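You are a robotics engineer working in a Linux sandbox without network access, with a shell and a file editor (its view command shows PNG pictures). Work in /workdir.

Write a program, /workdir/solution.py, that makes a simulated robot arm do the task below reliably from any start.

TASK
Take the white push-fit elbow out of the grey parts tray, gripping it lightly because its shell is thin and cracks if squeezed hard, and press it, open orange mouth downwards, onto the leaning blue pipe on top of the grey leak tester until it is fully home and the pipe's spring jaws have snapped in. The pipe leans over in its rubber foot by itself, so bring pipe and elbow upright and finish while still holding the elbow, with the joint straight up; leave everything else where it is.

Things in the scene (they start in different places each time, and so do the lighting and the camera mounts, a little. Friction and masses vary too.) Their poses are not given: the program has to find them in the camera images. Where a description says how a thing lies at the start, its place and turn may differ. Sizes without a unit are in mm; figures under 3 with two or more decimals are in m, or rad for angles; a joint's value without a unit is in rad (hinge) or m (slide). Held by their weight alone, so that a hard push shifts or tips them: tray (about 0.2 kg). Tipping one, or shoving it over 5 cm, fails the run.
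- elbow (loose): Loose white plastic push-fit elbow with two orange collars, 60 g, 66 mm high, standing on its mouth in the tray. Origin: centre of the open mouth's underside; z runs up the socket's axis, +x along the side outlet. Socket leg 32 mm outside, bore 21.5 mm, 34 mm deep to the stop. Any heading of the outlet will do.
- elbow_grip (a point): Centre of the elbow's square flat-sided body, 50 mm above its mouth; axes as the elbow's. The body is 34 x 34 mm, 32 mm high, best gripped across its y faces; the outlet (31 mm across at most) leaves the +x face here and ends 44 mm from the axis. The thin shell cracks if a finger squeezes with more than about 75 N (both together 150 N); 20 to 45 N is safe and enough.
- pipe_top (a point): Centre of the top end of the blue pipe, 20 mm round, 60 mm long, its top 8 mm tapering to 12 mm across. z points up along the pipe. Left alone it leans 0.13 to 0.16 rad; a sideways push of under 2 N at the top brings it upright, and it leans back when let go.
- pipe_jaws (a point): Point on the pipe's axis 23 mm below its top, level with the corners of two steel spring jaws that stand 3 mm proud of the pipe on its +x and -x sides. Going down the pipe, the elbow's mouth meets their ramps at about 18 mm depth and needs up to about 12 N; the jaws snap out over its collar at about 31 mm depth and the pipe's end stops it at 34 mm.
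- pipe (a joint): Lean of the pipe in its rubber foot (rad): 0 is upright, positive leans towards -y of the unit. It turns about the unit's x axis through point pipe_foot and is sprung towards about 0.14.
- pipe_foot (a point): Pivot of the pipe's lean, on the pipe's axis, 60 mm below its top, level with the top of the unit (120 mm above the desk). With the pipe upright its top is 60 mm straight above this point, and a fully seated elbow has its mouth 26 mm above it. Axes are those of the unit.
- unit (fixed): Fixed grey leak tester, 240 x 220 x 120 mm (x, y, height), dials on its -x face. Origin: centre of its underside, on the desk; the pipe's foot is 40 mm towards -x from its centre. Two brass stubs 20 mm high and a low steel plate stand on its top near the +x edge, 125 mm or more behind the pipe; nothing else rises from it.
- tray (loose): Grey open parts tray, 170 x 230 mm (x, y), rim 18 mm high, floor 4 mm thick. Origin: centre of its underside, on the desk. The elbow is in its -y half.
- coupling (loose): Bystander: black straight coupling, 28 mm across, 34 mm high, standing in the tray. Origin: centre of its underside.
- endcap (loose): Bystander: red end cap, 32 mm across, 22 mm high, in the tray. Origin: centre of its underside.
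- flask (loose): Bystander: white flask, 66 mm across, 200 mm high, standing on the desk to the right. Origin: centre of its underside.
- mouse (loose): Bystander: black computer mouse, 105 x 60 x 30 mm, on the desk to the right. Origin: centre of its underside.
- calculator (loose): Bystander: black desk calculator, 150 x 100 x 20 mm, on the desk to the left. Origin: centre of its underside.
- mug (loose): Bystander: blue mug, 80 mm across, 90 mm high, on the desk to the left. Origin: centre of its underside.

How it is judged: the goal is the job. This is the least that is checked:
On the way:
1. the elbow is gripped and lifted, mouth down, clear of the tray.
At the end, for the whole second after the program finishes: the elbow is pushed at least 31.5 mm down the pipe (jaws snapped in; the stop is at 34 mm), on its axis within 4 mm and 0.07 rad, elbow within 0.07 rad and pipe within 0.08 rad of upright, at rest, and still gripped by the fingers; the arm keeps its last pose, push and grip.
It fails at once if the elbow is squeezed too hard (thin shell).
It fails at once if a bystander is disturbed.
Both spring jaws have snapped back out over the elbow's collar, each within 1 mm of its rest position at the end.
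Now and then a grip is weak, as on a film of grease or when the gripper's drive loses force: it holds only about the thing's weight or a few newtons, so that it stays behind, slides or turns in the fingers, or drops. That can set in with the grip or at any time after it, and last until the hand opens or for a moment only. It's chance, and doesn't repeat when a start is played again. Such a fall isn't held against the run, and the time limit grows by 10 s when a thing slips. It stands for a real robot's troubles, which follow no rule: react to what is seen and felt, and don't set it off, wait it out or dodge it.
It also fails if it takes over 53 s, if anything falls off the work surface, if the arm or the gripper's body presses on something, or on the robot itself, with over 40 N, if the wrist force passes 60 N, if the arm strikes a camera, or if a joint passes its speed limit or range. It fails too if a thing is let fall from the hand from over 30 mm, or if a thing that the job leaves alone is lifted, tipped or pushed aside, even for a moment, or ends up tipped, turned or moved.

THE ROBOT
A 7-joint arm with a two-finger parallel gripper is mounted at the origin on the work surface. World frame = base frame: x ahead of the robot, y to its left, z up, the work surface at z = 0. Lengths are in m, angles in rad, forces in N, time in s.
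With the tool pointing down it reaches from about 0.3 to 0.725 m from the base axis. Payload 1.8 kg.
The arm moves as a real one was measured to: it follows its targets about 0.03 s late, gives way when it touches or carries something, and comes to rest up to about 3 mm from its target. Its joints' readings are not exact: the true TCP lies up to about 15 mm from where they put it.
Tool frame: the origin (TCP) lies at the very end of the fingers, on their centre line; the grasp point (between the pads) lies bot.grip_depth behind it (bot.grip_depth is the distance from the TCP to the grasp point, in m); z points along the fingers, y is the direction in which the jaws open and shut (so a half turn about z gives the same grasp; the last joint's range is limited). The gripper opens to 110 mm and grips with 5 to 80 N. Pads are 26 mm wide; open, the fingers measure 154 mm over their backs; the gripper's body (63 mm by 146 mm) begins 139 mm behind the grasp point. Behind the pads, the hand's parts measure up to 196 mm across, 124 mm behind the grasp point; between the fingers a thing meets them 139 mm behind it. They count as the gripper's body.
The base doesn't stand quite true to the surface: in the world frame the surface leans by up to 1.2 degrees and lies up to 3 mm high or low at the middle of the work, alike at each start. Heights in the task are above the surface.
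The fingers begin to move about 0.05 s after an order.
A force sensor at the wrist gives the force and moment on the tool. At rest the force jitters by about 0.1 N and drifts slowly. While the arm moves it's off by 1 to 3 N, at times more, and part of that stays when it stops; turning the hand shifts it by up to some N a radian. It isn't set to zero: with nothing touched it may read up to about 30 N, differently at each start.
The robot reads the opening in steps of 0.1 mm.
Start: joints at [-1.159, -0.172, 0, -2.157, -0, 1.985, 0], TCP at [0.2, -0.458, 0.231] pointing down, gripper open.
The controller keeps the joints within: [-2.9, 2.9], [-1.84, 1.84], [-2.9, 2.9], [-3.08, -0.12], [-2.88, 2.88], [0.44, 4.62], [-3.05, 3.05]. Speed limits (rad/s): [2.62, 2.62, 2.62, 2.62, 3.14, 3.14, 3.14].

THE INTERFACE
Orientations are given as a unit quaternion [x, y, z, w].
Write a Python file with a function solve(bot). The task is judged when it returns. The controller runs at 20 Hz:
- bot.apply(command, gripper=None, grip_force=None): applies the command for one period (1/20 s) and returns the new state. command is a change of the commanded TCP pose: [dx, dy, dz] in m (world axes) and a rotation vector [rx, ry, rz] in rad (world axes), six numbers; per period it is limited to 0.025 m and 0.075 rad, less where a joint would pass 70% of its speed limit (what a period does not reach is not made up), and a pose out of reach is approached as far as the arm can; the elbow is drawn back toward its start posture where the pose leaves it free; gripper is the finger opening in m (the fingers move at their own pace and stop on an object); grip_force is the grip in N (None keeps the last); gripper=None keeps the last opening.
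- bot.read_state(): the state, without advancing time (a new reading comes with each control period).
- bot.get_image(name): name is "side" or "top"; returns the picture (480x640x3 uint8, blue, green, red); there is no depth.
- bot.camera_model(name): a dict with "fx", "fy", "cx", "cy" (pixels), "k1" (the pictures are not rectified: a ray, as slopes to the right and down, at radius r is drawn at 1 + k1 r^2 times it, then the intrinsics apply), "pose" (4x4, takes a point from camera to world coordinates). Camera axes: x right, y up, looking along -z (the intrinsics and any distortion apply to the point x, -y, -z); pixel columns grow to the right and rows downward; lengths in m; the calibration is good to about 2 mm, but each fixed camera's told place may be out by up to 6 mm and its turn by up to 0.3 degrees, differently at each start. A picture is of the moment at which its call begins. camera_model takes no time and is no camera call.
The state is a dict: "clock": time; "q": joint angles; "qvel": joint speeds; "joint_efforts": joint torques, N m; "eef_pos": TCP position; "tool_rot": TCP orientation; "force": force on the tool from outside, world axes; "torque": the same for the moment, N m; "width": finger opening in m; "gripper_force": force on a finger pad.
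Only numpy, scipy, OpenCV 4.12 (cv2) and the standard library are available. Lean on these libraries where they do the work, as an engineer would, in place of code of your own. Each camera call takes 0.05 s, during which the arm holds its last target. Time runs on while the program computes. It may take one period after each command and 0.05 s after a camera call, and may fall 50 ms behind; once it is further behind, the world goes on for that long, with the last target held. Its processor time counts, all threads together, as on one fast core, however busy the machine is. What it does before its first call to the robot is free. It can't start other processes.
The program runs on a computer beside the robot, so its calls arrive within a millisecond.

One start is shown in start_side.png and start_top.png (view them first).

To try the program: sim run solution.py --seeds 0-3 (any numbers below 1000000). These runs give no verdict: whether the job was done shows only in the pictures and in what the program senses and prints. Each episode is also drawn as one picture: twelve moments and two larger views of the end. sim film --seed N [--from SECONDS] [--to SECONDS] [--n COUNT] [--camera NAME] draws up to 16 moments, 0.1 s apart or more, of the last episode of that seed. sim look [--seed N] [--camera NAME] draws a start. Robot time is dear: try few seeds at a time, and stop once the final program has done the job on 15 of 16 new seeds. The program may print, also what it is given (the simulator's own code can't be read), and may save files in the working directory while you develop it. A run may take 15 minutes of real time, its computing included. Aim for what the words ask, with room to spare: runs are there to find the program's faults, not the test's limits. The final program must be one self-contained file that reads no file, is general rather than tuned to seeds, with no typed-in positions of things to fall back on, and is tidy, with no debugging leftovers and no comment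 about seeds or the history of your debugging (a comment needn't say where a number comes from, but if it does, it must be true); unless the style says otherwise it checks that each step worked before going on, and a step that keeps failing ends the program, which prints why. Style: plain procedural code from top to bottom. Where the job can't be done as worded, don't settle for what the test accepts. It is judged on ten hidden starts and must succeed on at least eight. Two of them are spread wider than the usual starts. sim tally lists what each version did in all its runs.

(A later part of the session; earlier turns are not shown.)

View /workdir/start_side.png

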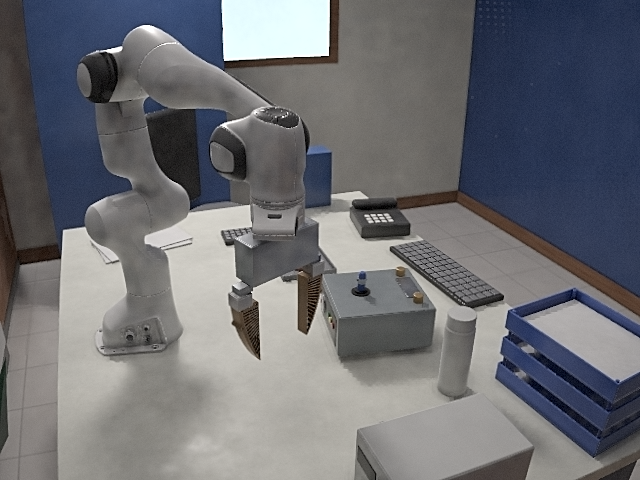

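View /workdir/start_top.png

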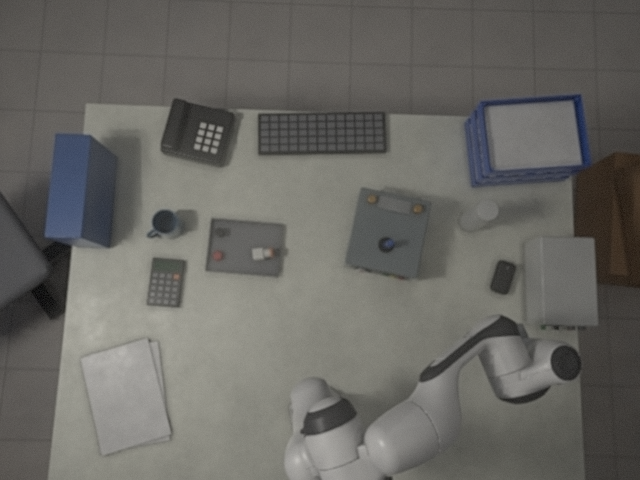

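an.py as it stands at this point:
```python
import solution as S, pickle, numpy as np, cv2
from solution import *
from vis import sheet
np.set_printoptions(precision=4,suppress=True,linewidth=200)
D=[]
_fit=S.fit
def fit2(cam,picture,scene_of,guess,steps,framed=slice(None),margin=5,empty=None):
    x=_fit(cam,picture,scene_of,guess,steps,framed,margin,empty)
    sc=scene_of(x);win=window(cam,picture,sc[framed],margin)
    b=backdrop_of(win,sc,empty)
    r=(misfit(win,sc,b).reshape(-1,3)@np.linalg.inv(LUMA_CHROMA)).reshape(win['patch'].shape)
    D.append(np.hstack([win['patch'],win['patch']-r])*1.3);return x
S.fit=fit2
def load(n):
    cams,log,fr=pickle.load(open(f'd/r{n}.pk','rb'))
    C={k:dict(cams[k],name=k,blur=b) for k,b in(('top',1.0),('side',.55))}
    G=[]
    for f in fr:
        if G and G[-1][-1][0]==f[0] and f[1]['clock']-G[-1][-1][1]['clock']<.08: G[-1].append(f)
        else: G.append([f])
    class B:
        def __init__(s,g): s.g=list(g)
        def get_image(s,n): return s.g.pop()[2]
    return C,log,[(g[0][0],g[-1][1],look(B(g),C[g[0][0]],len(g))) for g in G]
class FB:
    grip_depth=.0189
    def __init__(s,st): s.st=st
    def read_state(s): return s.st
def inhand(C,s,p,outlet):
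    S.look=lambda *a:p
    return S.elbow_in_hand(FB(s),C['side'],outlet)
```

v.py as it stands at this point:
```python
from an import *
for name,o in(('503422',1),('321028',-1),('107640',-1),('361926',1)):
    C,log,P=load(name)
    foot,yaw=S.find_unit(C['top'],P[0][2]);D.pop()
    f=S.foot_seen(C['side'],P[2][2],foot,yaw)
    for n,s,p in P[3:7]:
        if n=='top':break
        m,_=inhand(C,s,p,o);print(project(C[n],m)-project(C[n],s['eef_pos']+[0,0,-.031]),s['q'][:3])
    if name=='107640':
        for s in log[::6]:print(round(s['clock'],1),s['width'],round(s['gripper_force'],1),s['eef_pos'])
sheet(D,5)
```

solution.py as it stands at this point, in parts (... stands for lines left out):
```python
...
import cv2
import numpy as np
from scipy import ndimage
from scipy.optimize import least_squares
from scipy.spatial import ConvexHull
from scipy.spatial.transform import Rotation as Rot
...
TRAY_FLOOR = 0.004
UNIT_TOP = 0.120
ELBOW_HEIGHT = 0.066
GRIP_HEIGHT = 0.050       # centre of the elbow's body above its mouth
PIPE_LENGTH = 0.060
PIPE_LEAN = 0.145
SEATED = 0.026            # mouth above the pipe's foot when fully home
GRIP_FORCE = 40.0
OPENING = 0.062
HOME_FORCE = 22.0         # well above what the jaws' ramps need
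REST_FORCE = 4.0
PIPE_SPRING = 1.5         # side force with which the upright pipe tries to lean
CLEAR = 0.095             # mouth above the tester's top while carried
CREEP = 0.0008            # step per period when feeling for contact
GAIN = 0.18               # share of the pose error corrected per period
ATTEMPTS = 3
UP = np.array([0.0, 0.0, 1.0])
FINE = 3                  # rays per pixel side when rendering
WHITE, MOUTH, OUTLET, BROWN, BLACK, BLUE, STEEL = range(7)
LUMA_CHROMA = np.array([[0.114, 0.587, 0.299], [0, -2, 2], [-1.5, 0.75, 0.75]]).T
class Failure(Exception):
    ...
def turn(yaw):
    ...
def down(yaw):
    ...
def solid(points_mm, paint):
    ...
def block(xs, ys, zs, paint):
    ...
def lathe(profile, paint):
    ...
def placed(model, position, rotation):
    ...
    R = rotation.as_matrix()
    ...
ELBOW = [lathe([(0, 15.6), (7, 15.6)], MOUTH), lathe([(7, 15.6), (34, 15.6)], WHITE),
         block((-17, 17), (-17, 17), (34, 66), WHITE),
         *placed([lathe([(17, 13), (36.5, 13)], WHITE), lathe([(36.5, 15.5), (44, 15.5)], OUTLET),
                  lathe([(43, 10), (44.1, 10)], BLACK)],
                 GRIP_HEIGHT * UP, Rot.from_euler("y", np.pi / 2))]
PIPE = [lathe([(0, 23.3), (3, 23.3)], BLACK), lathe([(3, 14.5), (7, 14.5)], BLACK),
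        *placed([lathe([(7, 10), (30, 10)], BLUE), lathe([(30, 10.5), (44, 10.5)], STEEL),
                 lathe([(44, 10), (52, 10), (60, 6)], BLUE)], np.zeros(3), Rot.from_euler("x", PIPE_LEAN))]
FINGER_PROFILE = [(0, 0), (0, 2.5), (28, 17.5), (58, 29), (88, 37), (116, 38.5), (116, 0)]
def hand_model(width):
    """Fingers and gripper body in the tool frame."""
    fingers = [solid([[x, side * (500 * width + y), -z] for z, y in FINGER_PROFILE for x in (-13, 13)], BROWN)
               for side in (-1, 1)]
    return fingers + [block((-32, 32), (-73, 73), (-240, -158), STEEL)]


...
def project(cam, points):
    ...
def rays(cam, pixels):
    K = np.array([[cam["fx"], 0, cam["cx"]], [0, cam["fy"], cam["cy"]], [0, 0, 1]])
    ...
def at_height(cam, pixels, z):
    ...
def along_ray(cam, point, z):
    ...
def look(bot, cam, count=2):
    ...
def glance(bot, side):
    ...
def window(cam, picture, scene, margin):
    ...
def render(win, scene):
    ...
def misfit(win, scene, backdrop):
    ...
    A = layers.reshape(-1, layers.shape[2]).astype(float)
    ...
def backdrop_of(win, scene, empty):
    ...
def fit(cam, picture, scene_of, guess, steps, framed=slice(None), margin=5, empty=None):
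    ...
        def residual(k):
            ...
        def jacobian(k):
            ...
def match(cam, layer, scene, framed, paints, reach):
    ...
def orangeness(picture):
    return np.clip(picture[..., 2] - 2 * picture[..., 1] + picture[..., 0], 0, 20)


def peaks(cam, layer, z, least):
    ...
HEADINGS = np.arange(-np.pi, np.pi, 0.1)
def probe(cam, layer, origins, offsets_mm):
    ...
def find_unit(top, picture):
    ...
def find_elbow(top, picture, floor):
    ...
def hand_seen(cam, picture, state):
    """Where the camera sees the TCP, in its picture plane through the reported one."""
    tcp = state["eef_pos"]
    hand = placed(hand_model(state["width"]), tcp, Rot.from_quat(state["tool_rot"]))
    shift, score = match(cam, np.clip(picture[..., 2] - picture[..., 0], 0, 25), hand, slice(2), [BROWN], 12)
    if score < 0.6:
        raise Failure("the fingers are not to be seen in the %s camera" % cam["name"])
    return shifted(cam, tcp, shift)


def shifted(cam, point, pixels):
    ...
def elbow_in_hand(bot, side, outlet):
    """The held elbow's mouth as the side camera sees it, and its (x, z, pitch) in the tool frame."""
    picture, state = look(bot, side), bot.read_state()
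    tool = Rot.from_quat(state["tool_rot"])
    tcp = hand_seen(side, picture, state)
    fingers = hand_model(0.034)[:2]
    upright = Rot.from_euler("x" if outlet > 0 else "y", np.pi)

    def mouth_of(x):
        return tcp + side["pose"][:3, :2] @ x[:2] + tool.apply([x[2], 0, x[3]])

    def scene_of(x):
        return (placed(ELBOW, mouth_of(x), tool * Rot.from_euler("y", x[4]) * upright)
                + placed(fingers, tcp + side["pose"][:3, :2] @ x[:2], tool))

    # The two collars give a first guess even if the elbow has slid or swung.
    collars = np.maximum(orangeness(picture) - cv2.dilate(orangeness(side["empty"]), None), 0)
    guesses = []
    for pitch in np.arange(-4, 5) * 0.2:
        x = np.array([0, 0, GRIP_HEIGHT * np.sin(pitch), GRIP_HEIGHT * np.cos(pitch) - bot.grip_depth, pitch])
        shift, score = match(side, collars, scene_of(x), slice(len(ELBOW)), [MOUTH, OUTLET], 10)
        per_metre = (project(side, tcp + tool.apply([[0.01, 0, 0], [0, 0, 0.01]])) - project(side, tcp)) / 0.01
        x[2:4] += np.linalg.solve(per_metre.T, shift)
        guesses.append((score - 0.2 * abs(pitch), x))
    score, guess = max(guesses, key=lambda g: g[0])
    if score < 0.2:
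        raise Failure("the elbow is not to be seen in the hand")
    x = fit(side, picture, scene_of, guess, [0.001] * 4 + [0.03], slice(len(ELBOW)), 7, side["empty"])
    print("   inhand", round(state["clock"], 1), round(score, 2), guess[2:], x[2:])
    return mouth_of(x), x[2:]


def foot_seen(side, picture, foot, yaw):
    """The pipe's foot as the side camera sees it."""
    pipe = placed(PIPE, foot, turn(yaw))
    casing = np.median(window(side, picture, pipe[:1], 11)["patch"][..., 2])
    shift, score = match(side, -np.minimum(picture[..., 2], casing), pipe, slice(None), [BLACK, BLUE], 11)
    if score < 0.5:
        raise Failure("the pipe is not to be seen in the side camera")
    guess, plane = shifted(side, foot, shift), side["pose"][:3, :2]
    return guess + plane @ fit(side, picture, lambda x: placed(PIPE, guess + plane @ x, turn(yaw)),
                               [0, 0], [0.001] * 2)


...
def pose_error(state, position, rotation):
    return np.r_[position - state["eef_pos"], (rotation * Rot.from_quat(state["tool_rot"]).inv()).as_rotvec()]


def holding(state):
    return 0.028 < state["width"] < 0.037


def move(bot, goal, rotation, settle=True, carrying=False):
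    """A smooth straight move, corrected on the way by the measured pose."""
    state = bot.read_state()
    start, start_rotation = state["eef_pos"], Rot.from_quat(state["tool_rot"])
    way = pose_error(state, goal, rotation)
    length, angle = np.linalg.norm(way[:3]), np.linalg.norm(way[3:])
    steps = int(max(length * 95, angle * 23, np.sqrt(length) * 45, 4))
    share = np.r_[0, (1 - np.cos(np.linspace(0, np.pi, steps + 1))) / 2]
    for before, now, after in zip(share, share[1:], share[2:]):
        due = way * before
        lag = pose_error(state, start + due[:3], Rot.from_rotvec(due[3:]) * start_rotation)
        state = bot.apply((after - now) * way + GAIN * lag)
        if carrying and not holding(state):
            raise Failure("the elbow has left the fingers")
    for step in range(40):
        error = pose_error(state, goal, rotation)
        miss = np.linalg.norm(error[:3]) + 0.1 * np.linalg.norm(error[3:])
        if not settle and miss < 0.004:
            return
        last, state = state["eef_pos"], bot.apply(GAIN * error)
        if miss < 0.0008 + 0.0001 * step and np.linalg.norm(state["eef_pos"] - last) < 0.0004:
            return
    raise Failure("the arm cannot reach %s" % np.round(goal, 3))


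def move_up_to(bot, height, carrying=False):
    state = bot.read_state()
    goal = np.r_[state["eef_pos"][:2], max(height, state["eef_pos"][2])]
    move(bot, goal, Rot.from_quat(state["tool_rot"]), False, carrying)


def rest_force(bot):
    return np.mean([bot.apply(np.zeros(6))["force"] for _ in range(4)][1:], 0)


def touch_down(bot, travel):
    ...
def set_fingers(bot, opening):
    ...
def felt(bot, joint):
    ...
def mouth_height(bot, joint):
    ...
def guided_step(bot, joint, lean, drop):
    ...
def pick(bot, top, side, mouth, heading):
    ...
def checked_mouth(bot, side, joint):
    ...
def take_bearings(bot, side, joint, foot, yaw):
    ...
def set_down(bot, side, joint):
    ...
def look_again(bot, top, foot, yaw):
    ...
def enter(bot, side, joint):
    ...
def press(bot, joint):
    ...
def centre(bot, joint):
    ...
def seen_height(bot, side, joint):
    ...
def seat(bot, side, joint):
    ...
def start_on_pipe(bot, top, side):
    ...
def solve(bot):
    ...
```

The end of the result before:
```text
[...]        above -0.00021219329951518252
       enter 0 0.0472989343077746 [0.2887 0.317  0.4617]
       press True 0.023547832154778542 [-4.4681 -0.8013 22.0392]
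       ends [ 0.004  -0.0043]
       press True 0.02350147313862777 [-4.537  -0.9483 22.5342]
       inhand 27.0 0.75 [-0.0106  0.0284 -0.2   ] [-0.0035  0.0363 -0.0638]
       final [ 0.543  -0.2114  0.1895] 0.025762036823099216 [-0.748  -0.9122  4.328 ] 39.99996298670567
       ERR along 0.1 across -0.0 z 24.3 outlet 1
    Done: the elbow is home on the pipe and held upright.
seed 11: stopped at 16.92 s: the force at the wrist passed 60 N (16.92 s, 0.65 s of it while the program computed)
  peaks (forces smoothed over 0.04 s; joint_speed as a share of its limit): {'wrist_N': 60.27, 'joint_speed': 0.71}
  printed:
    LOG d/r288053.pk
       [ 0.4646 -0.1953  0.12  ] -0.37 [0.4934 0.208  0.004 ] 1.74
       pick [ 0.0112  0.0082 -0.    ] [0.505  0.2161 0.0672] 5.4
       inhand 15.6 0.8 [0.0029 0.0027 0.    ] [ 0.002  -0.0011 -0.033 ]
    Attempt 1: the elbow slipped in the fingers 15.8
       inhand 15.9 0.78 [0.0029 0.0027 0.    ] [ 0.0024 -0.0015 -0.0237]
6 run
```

```bash
cd /workdir; cat > v.py <<'E'
from an import *
import sys
L=[]
for name,t0,t1,k in(('907171',14.5,19,3),('288053',9.5,20,2)):
    C,log,P=load(name)
    for s in [s for s in log if t0<s['clock']<t1][::k]:print(round(s['clock'],2),round(s['width'],4),round(s['gripper_force'],1),s['eef_pos'],s['force'].round(1))
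    for n,s,p in P[4:]:
        u,v=project(C[n],s['eef_pos'] if n=='side' else [.48,.24,.12]).astype(int);r=35 if n=='side' else 60; L.append(p[v-r:v+r,u-r:u+r])
sheet(L,4)
E
python3 v.py; sim film --seed 7 --from 16 --to 22
```

View /workdir/z0.png

```text
14.53 0.0321 40.0 [0.5414 0.2347 0.1691] [  3.2 -12.6   0.7]
14.68 0.0321 40.0 [0.5415 0.2346 0.1665] [  3.1 -12.7   0.9]
14.82 0.0321 40.0 [0.5416 0.2347 0.1641] [  3.4 -12.8   1.1]
14.97 0.0321 40.0 [0.5415 0.2347 0.1618] [  3.4 -13.1   1.1]
15.12 0.0321 40.0 [0.5415 0.2347 0.1593] [  3.6 -12.7   1. ]
15.28 0.0319 40.0 [0.5417 0.2348 0.1571] [  2.5 -13.    5.1]
15.43 0.0319 40.0 [0.5418 0.2349 0.157 ] [  2.7 -12.9   6.5]
15.82 0.0319 40.0 [0.5426 0.2351 0.1587] [  3.3 -12.6  -1.8]
15.97 0.0319 40.0 [0.5439 0.2355 0.186 ] [  2.9 -13.3  -0.5]
16.12 0.0319 40.0 [0.5404 0.2345 0.2241] [  2.8 -12.4   5. ]
16.27 0.0319 40.0 [0.5395 0.2342 0.226 ] [  3.7 -12.4   0.7]
16.42 0.0319 40.0 [0.5308 0.2381 0.2204] [  6.4 -13.2  -0.8]
16.57 0.0319 40.0 [0.4986 0.2459 0.2285] [  2.6 -11.8   2.6]
16.72 0.0319 40.0 [0.4798 0.2479 0.2267] [  0.7 -12.4   1.6]
16.87 0.0319 40.0 [0.4859 0.2465 0.2207] [  4.1 -13.7  -0.6]
17.02 0.0319 40.0 [0.4854 0.2487 0.2244] [  3.7 -12.7   1.4]
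17.17 0.0319 40.0 [0.4823 0.2492 0.2264] [  3.2 -12.6   1.5]
17.32 0.0319 40.0 [0.4819 0.2472 0.2247] [  3.6 -13.3   0.8]
17.47 0.0319 40.0 [0.482  0.2489 0.2248] [  3.4 -12.7   0.7]
18.4 0.0319 40.0 [0.4812 0.2484 0.2246] [  0.2 -11.7   1.5]
18.55 0.0319 40.0 [0.4895 0.245  0.2248] [  0.4 -12.1   3. ]
18.7 0.0319 40.0 [0.5171 0.2381 0.2189] [  7.6 -14.2  -0.5]
18.85 0.0319 40.0 [0.5186 0.2428 0.2216] [  6.7 -12.7  -0.2]
9.52 0.0618 0.0 [0.5054 0.2169 0.0746] [-10.8   6.9  -7.9]
9.62 0.062 0.0 [0.5054 0.2168 0.0745] [-10.9   6.8  -7.7]
9.72 0.062 0.0 [0.5038 0.217  0.0711] [-11.    6.6  -6. ]
9.82 0.062 0.0 [0.503  0.2172 0.0577] [-11.    6.5  -6.8]
9.92 0.062 0.0 [0.5039 0.2146 0.0395] [-11.9   6.1  -9.2]
10.02 0.062 0.0 [0.5048 0.2138 0.0293] [-11.    6.5 -10.5]
10.12 0.062 0.0 [0.5069 0.2164 0.0313] [-10.4   7.1  -8. ]
10.22 0.062 0.0 [0.5075 0.2179 0.035 ] [-10.1   6.8  -7.2]
10.32 0.062 0.0 [0.5056 0.217  0.0344] [-10.3   6.4  -7.8]
10.42 0.062 0.0 [0.5041 0.2166 0.0328] [-11.3   6.9  -8.3]
10.52 0.062 0.0 [0.5044 0.2171 0.032 ] [-10.7   7.3  -8.3]
10.67 0.062 0.0 [0.5052 0.2166 0.0324] [-10.8   6.9  -7.9]
10.77 0.036 0.0 [0.5055 0.2165 0.0326] [-10.7   6.5  -8.3]
10.87 0.0321 40.0 [0.5055 0.2165 0.0326] [-11.1   6.6  -7.7]
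10.97 0.0321 40.0 [0.5056 0.2164 0.0335] [-10.5   6.9  -9.8]
11.07 0.0321 40.0 [0.507  0.2157 0.0426] [-11.3   6.6 -11. ]
11.17 0.0321 40.0 [0.5081 0.2166 0.0649] [-10.9   7.7 -10.3]
11.27 0.0321 40.0 [0.5072 0.2193 0.0961] [-10.2   7.2  -9.3]
11.37 0.0321 40.0 [0.5063 0.2179 0.1282] [-11.1   6.8  -8.5]
11.47 0.0321 40.0 [0.5059 0.2158 0.1589] [-10.7   7.   -9.2]
11.57 0.0321 40.0 [0.5055 0.2168 0.1889] [-11.1   7.2  -8.5]
11.67 0.0321 40.0 [0.5049 0.2177 0.2156] [-11.1   7.   -7.7]
11.77 0.0321 40.0 [0.5046 0.2165 0.2341] [-10.3   7.2  -6.7]
11.87 0.0321 40.0 [0.5046 0.2154 0.2423] [-11.    6.3  -6.7]
11.97 0.0321 40.0 [0.5034 0.2154 0.2427] [-11.2   6.8  -8.5]
12.07 0.0321 40.0 [0.5038 0.2162 0.2428] [-11.    7.3  -8.6]
12.17 0.0321 40.0 [0.5046 0.2166 0.2436] [-10.9   7.3  -8.4]
12.27 0.0321 40.0 [0.5041 0.2136 0.2442] [-10.3   8.   -8.2]
12.37 0.0321 40.0 [0.5023 0.2044 0.2445] [-10.8   7.9  -7.9]
12.47 0.0321 40.0 [0.499  0.1898 0.244 ] [-10.7   7.7  -8.9]
12.57 0.0321 40.0 [0.495  0.171  0.2437] [-11.1   7.   -8.9]
12.67 0.0321 40.0 [0.4901 0.1486 0.2438] [-11.6   7.1  -9.6]
12.77 0.0321 40.0 [0.4844 0.1235 0.2438] [-10.3   7.7  -9.1]
12.87 0.0321 40.0 [0.4784 0.0942 0.2438] [-10.    7.7  -8.5]
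12.97 0.0321 40.0 [0.4715 0.0626 0.2442] [-10.4   6.9  -9. ]
13.07 0.0321 40.0 [0.4642 0.0313 0.2447] [-11.8   6.3  -7.9]
13.17 0.0321 40.0 [ 0.4571 -0.0003  0.245 ] [-10.3   7.   -7.5]
13.27 0.0321 40.0 [ 0.4498 -0.0322  0.2454] [-11.1   6.2  -7.7]
13.37 0.0321 40.0 [ 0.4431 -0.0614  0.2458] [-10.5   6.6  -8.8]
13.47 0.0321 40.0 [ 0.438  -0.0878  0.2456] [-11.    6.8  -8.7]
13.57 0.0321 40.0 [ 0.4331 -0.1117  0.2449] [-10.9   5.5  -8. ]
13.67 0.0321 40.0 [ 0.4285 -0.1317  0.2449] [-10.9   5.4  -8.8]
13.77 0.0321 40.0 [ 0.4255 -0.1467  0.2459] [-10.9   6.6  -8.3]
13.87 0.0321 40.0 [ 0.4237 -0.1568  0.2463] [-10.4   6.2  -8.4]
13.97 0.0321 40.0 [ 0.4225 -0.162   0.2459] [-10.2   6.3  -8.8]
14.07 0.0321 40.0 [ 0.4225 -0.1628  0.2459] [-10.6   6.7  -8.3]
14.17 0.0321 40.0 [ 0.4226 -0.1626  0.2463] [-10.4   7.3  -8.6]
14.49 0.0321 40.0 [ 0.4223 -0.1635  0.2453] [-10.5   6.6  -6.9]
14.59 0.0321 40.0 [ 0.422  -0.1637  0.2358] [-10.1   7.2  -5.5]
14.69 0.0321 40.0 [ 0.4211 -0.1646  0.214 ] [-11.2   7.7  -7.6]
14.79 0.0321 40.0 [ 0.4214 -0.1656  0.1911] [-10.6   7.  -10.3]
14.89 0.0321 40.0 [ 0.4225 -0.1662  0.1788] [-10.5   7.3 -10.8]
14.99 0.0321 40.0 [ 0.4231 -0.1666  0.1782] [-10.5   6.8  -9. ]
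15.09 0.0321 40.0 [ 0.4235 -0.1667  0.1804] [-10.3   7.   -7.8]
15.19 0.0321 40.0 [ 0.4219 -0.1661  0.1799] [-10.8   7.1  -8.6]
15.29 0.0321 40.0 [ 0.4208 -0.1658  0.1788] [-10.6   6.9  -8.6]
15.39 0.0321 40.0 [ 0.4211 -0.1658  0.1782] [-10.6   7.1  -8.7]
15.49 0.0321 40.0 [ 0.4216 -0.1661  0.1778] [-10.4   6.9  -8.5]
16.2 0.0321 40.0 [ 0.4223 -0.1663  0.1775] [-9.7  6.7 -8.3]
16.3 0.0321 40.0 [ 0.4219 -0.1667  0.1771] [-9.9  6.1 -8.4]
16.4 0.0321 40.0 [ 0.418  -0.165   0.1758] [-11.5   7.6  -7.3]
16.5 0.0321 40.0 [ 0.4178 -0.1641  0.1675] [-11.2   6.9  -6. ]
16.6 0.0322 40.0 [ 0.4219 -0.1651  0.157 ] [-10.8   8.1  10. ]
16.7 0.0321 40.0 [ 0.4224 -0.1654  0.1567] [-17.5  11.6  31.5]
16.8 0.0321 40.0 [ 0.4223 -0.1654  0.1563] [-19.2  12.8  42.2]
16.9 0.0321 40.0 [ 0.4222 -0.1654  0.1559] [-21.   14.3  52.8]
picture: /workdir/pics/part_0_7.png
```

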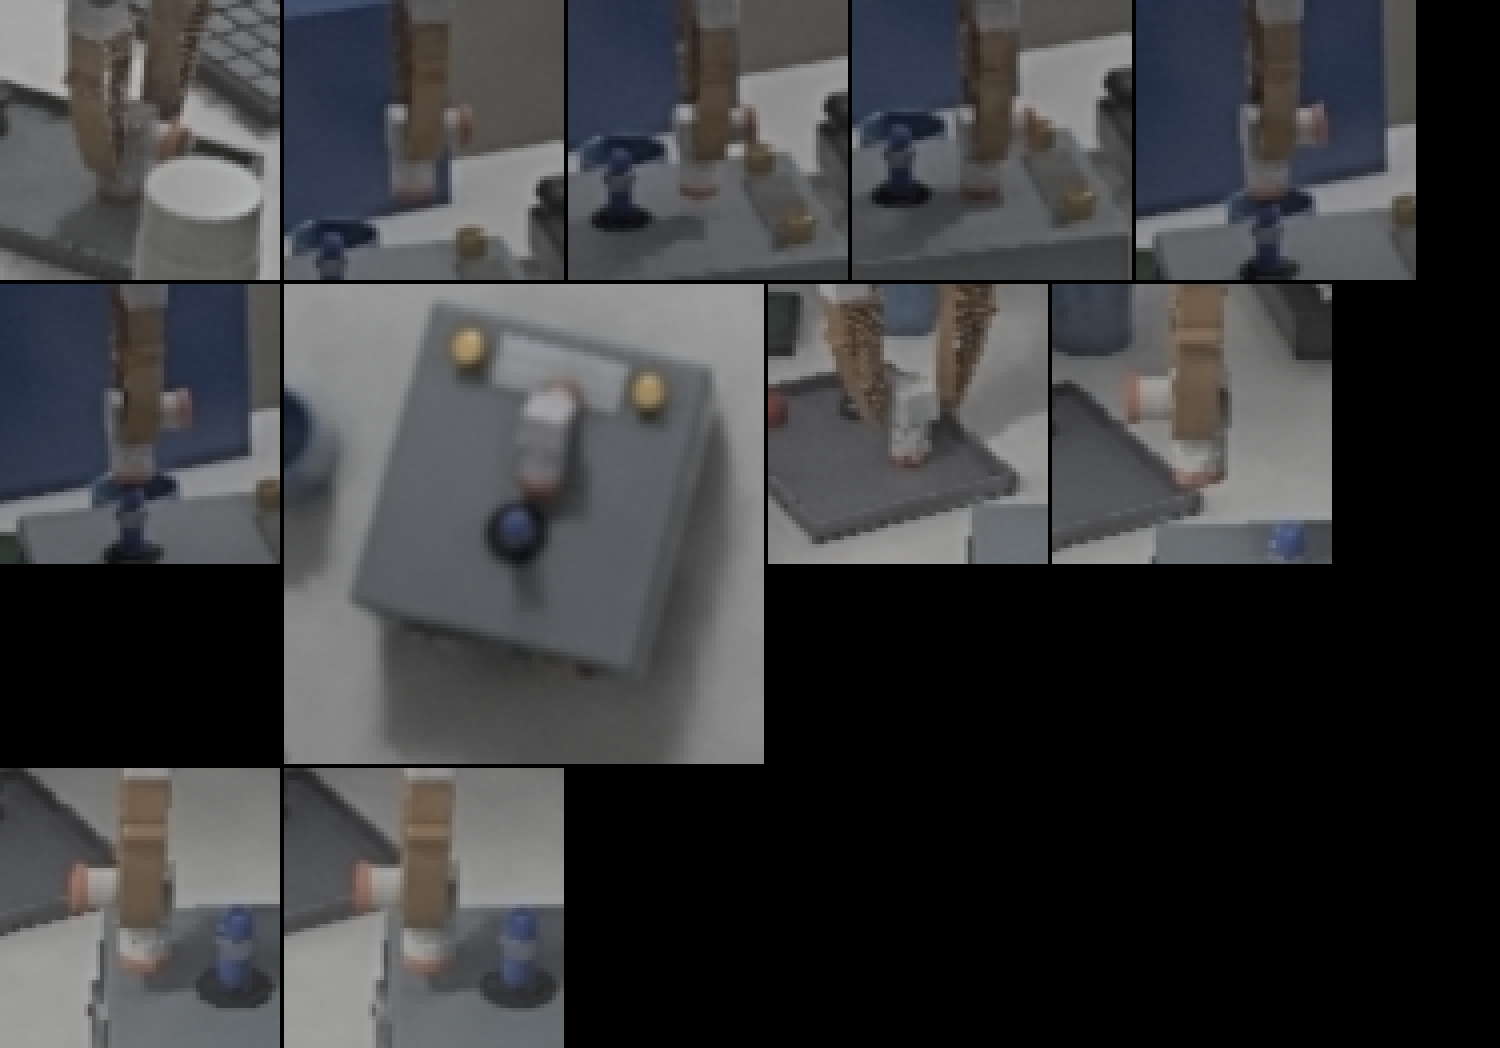

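```bash
cd /workdir; python3 - <<'E'
s=open('solution.py').read()
def R(a,b,n=1):
    global s
    assert a in s,a
    s=s.replace(a,b)
R('''    return fingers + [block((-32, 32), (-73, 73), (-240, -158), STEEL)]''',
'''    mounts = [block((-14, 14), side * (500 * width + np.array([9, 42])), (-150, -116), STEEL) for side in (-1, 1)]
    return fingers + mounts + [block((-32, 32), (-73, 73), (-240, -158), STEEL)]''')
R('''    return np.clip(picture[..., 2] - 2 * picture[..., 1] + picture[..., 0], 0, 20)''',
'''    """High on the collars; nil on grey and blue things, and on the brown fingers and the brass."""
    blue, green, red = cv2.split(picture)
    return np.clip(red - green - np.maximum(green - blue, 0), 0, 20)''')
R('''    shift, score = match(cam, np.clip(picture[..., 2] - picture[..., 0], 0, 25), hand, slice(2), [BROWN], 12)''',
'''    brown = np.clip(picture[..., 2] - picture[..., 0], 0, 25)
    shift, score = match(cam, brown, hand, slice(2), [BROWN], 12)''')
a=s.index("    # The two collars give");b=s.index("def foot_seen")
s=s[:a]+'''    def swung(pitch):
        return np.array([0, 0, GRIP_HEIGHT * np.sin(pitch), GRIP_HEIGHT * np.cos(pitch) - bot.grip_depth, pitch])

    # Fit from the pose as gripped and from wherever the two collars suggest; keep what explains the picture best.
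    collars = np.maximum(orangeness(picture) - cv2.dilate(orangeness(side["empty"]), None), 0)
    per_metre = (project(side, tcp + tool.apply([[0.01, 0, 0], [0, 0, 0.01]])) - project(side, tcp)) / 0.01
    hints = []
    for pitch in np.arange(-4, 5) * 0.2:
        shift, score = match(side, collars, scene_of(swung(pitch)), slice(len(ELBOW)), [MOUTH, OUTLET], 10)
        hints.append((score, swung(pitch) + np.r_[0, 0, np.linalg.solve(per_metre.T, shift), 0]))
    score, hint = max(hints, key=lambda h: h[0])
    if score < 0.3:
        raise Failure("the elbow is not to be seen in the hand")
    guesses = [swung(0)] + ([hint] if np.linalg.norm(mouth_of(hint) - mouth_of(swung(0))) > 0.005 or hint[4] else [])
    fits = [fit(side, picture, scene_of, guess, [0.001] * 4 + [0.03], slice(len(ELBOW)), 7, side["empty"])
            for guess in guesses]
    win = window(side, picture, [part for x in fits for part in scene_of(x)[:len(ELBOW)]], 7)
    costs = [np.abs(misfit(win, scene_of(x), side["empty"][win["area"]])).sum() for x in fits]
    x = fits[np.argmin(costs)]
    print("   inhand", round(state["clock"], 1), round(score, 2), hint[2:], x[2:], np.round(costs))
    return mouth_of(x), x[2:]


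'''+s[b:]
a=s.index("def move(");b=s.index("def move_up_to")
s=s[:a]+'''def move(bot, goal, rotation, settle=True, carrying=False):
    """A smooth straight move, corrected on the way by the measured pose. It backs off if it meets anything."""
    state = bot.read_state()
    start, start_rotation, start_force = state["eef_pos"], Rot.from_quat(state["tool_rot"]), state["force"]
    way = pose_error(state, goal, rotation)
    length, angle = np.linalg.norm(way[:3]), np.linalg.norm(way[3:])
    steps = int(max(length * 100, angle * 26, np.cbrt(length) * 42, 4))
    t = np.minimum(np.arange(steps + 41) / steps, 1)
    share = t ** 3 * (10 - 15 * t + 6 * t ** 2)
    for step in range(steps + 40):
        due = way * share[max(step - 1, 0)]
        lag = pose_error(state, start + due[:3], Rot.from_rotvec(due[3:]) * start_rotation)
        miss = np.linalg.norm(lag[:3]) + 0.1 * np.linalg.norm(lag[3:])
        if step >= steps and not settle and miss < 0.005:
            return
        last = state["eef_pos"]
        state = bot.apply((share[step + 1] - share[step]) * way + (GAIN if step >= steps else GAIN / 2) * lag)
        speed = np.linalg.norm(state["eef_pos"] - last)
        if step > steps and miss < 0.0008 + 0.0001 * (step - steps) and speed < 0.0004:
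            return
        if carrying and not holding(state):
            raise Failure("the elbow has left the fingers")
        if (start_force - state["force"]) @ way[:3] > BUMP_FORCE * length:
            for _ in range(3):
                bot.apply(np.r_[-0.005 * way[:3] / length, 0, 0, 0])
            raise Failure("the hand bumped into something")
    raise Failure("the arm cannot reach %s" % np.round(goal, 3))


'''+s[b:]
R("REST_FORCE = 4.0\n","REST_FORCE = 4.0\nBUMP_FORCE = 14.0\n")
R("-4.5:","-4.5:")
open('solution.py','w').write(s)
E
cat > v.py <<'E'
from an import *
import glob,os,time
for name,o in(('907171',1),('288053',-1),('107640',-1),('557766',-1),('337465',1),('570948',1)):
    C,log,P=load(name);print(name)
    sv=[p for p in P if p[0]=='side']
    C['side']['empty']=np.median([p[2] for p in sv[:4]],0)
    for n,s,p in sv[4:]:
        t=time.process_time()
        print((project(C[n],hand_seen(C[n],p,s))-project(C[n],s['eef_pos'])).round(1),end='')
        n0=len(D);inhand(C,s,p,o);del D[n0+1:]
print(time.process_time()-t)
sheet(D,4)
E
python3 v.py
```

View /workdir/z0.png

```text
907171
[-1.   1.6]   inhand 13.5 0.71 [-0.0094  0.0322  0.    ] [-0.0053  0.0336  0.0355] [16703. 16691.]
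[-0.8  1.2]   inhand 15.5 0.77 [-0.0108  0.0334  0.    ] [-0.0056  0.0351  0.004 ] [17782. 17805.]
[-1.6  1.4]   inhand 17.6 0.81 [-0.0074  0.033   0.    ] [-0.0051  0.0332  0.0019] [20184. 20129.]
[-1.4  1.4]   inhand 18.0 0.82 [-0.0074  0.033   0.    ] [-0.0044  0.0328  0.007 ] [19857. 19761.]
288053
[-1.2 -1. ]   inhand 15.6 0.84 [0.0035 0.035  0.    ] [0.0037 0.0329 0.0041] [27865. 28055.]
[-1.2 -0.6]   inhand 15.9 0.84 [0.003  0.0339 0.    ] [0.0038 0.032  0.0072] [27852.]
107640
[-2.2  2.6]   inhand 14.3 0.77 [-0.0004  0.0345  0.    ] [ 0.0002  0.0313 -0.0109] [25324.]
[-2.2  2.4]   inhand 16.0 0.86 [-0.0009  0.0345  0.    ] [-0.0004  0.032  -0.0213] [25221.]
[-1.8  2.6]   inhand 18.0 0.88 [-0.0003  0.0349  0.    ] [-0.0002  0.032  -0.0236] [28005.]
[-2.   2.4]   inhand 26.1 0.9 [-0.0003  0.035   0.    ] [ 0.0006  0.0309 -0.0067] [28810.]
557766
[-0.4  2.8]   inhand 15.6 0.88 [0.0026 0.0381 0.    ] [ 0.0015  0.0345 -0.0169] [35272. 35127.]
[-0.4  2.6]   inhand 17.5 0.86 [0.0026 0.0382 0.    ] [ 0.0004  0.0349 -0.0278] [29641. 29610.]
[-0.2  3.2]   inhand 19.5 0.88 [0.0035 0.0387 0.    ] [ 0.0014  0.0366 -0.02  ] [35181. 35177.]
[-0.2  3. ]   inhand 27.3 0.88 [0.0035 0.0384 0.    ] [ 0.0015  0.0346 -0.0209] [29426. 29409.]
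337465
[-1.4  0.4]   inhand 14.5 0.71 [-0.0014  0.0355  0.    ] [ 0.0001  0.0344 -0.0766] [18803.]
[-1.6  0.4]   inhand 16.2 0.69 [-0.0006  0.0357  0.    ] [0.0043 0.0336 0.0472] [20401.]
[-1.8  0.2]   inhand 18.2 0.73 [0.0015 0.0365 0.    ] [0.0037 0.0324 0.0039] [16907. 16795.]
[-2.   0.2]   inhand 26.8 0.73 [0.0008 0.0345 0.    ] [0.0045 0.0328 0.0224] [17070.]
570948
[-2.6 -1.4]   inhand 15.0 0.84 [-0.0021  0.04    0.    ] [-0.0025  0.0398 -0.0426] [20439. 20092.]
[-2.6 -0.8]   inhand 16.5 0.82 [-0.0027  0.0395  0.    ] [-0.0022  0.0394 -0.0358] [21429. 21241.]
[-2.4 -0.6]   inhand 18.7 0.84 [-0.0019  0.038   0.    ] [-0.0025  0.036  -0.0413] [17413. 17419.]
[-2.6 -0.8]   inhand 27.0 0.81 [-0.0023  0.0388  0.    ] [-0.0029  0.0376 -0.0559] [16985. 16984.]
0.8665572850000025
```

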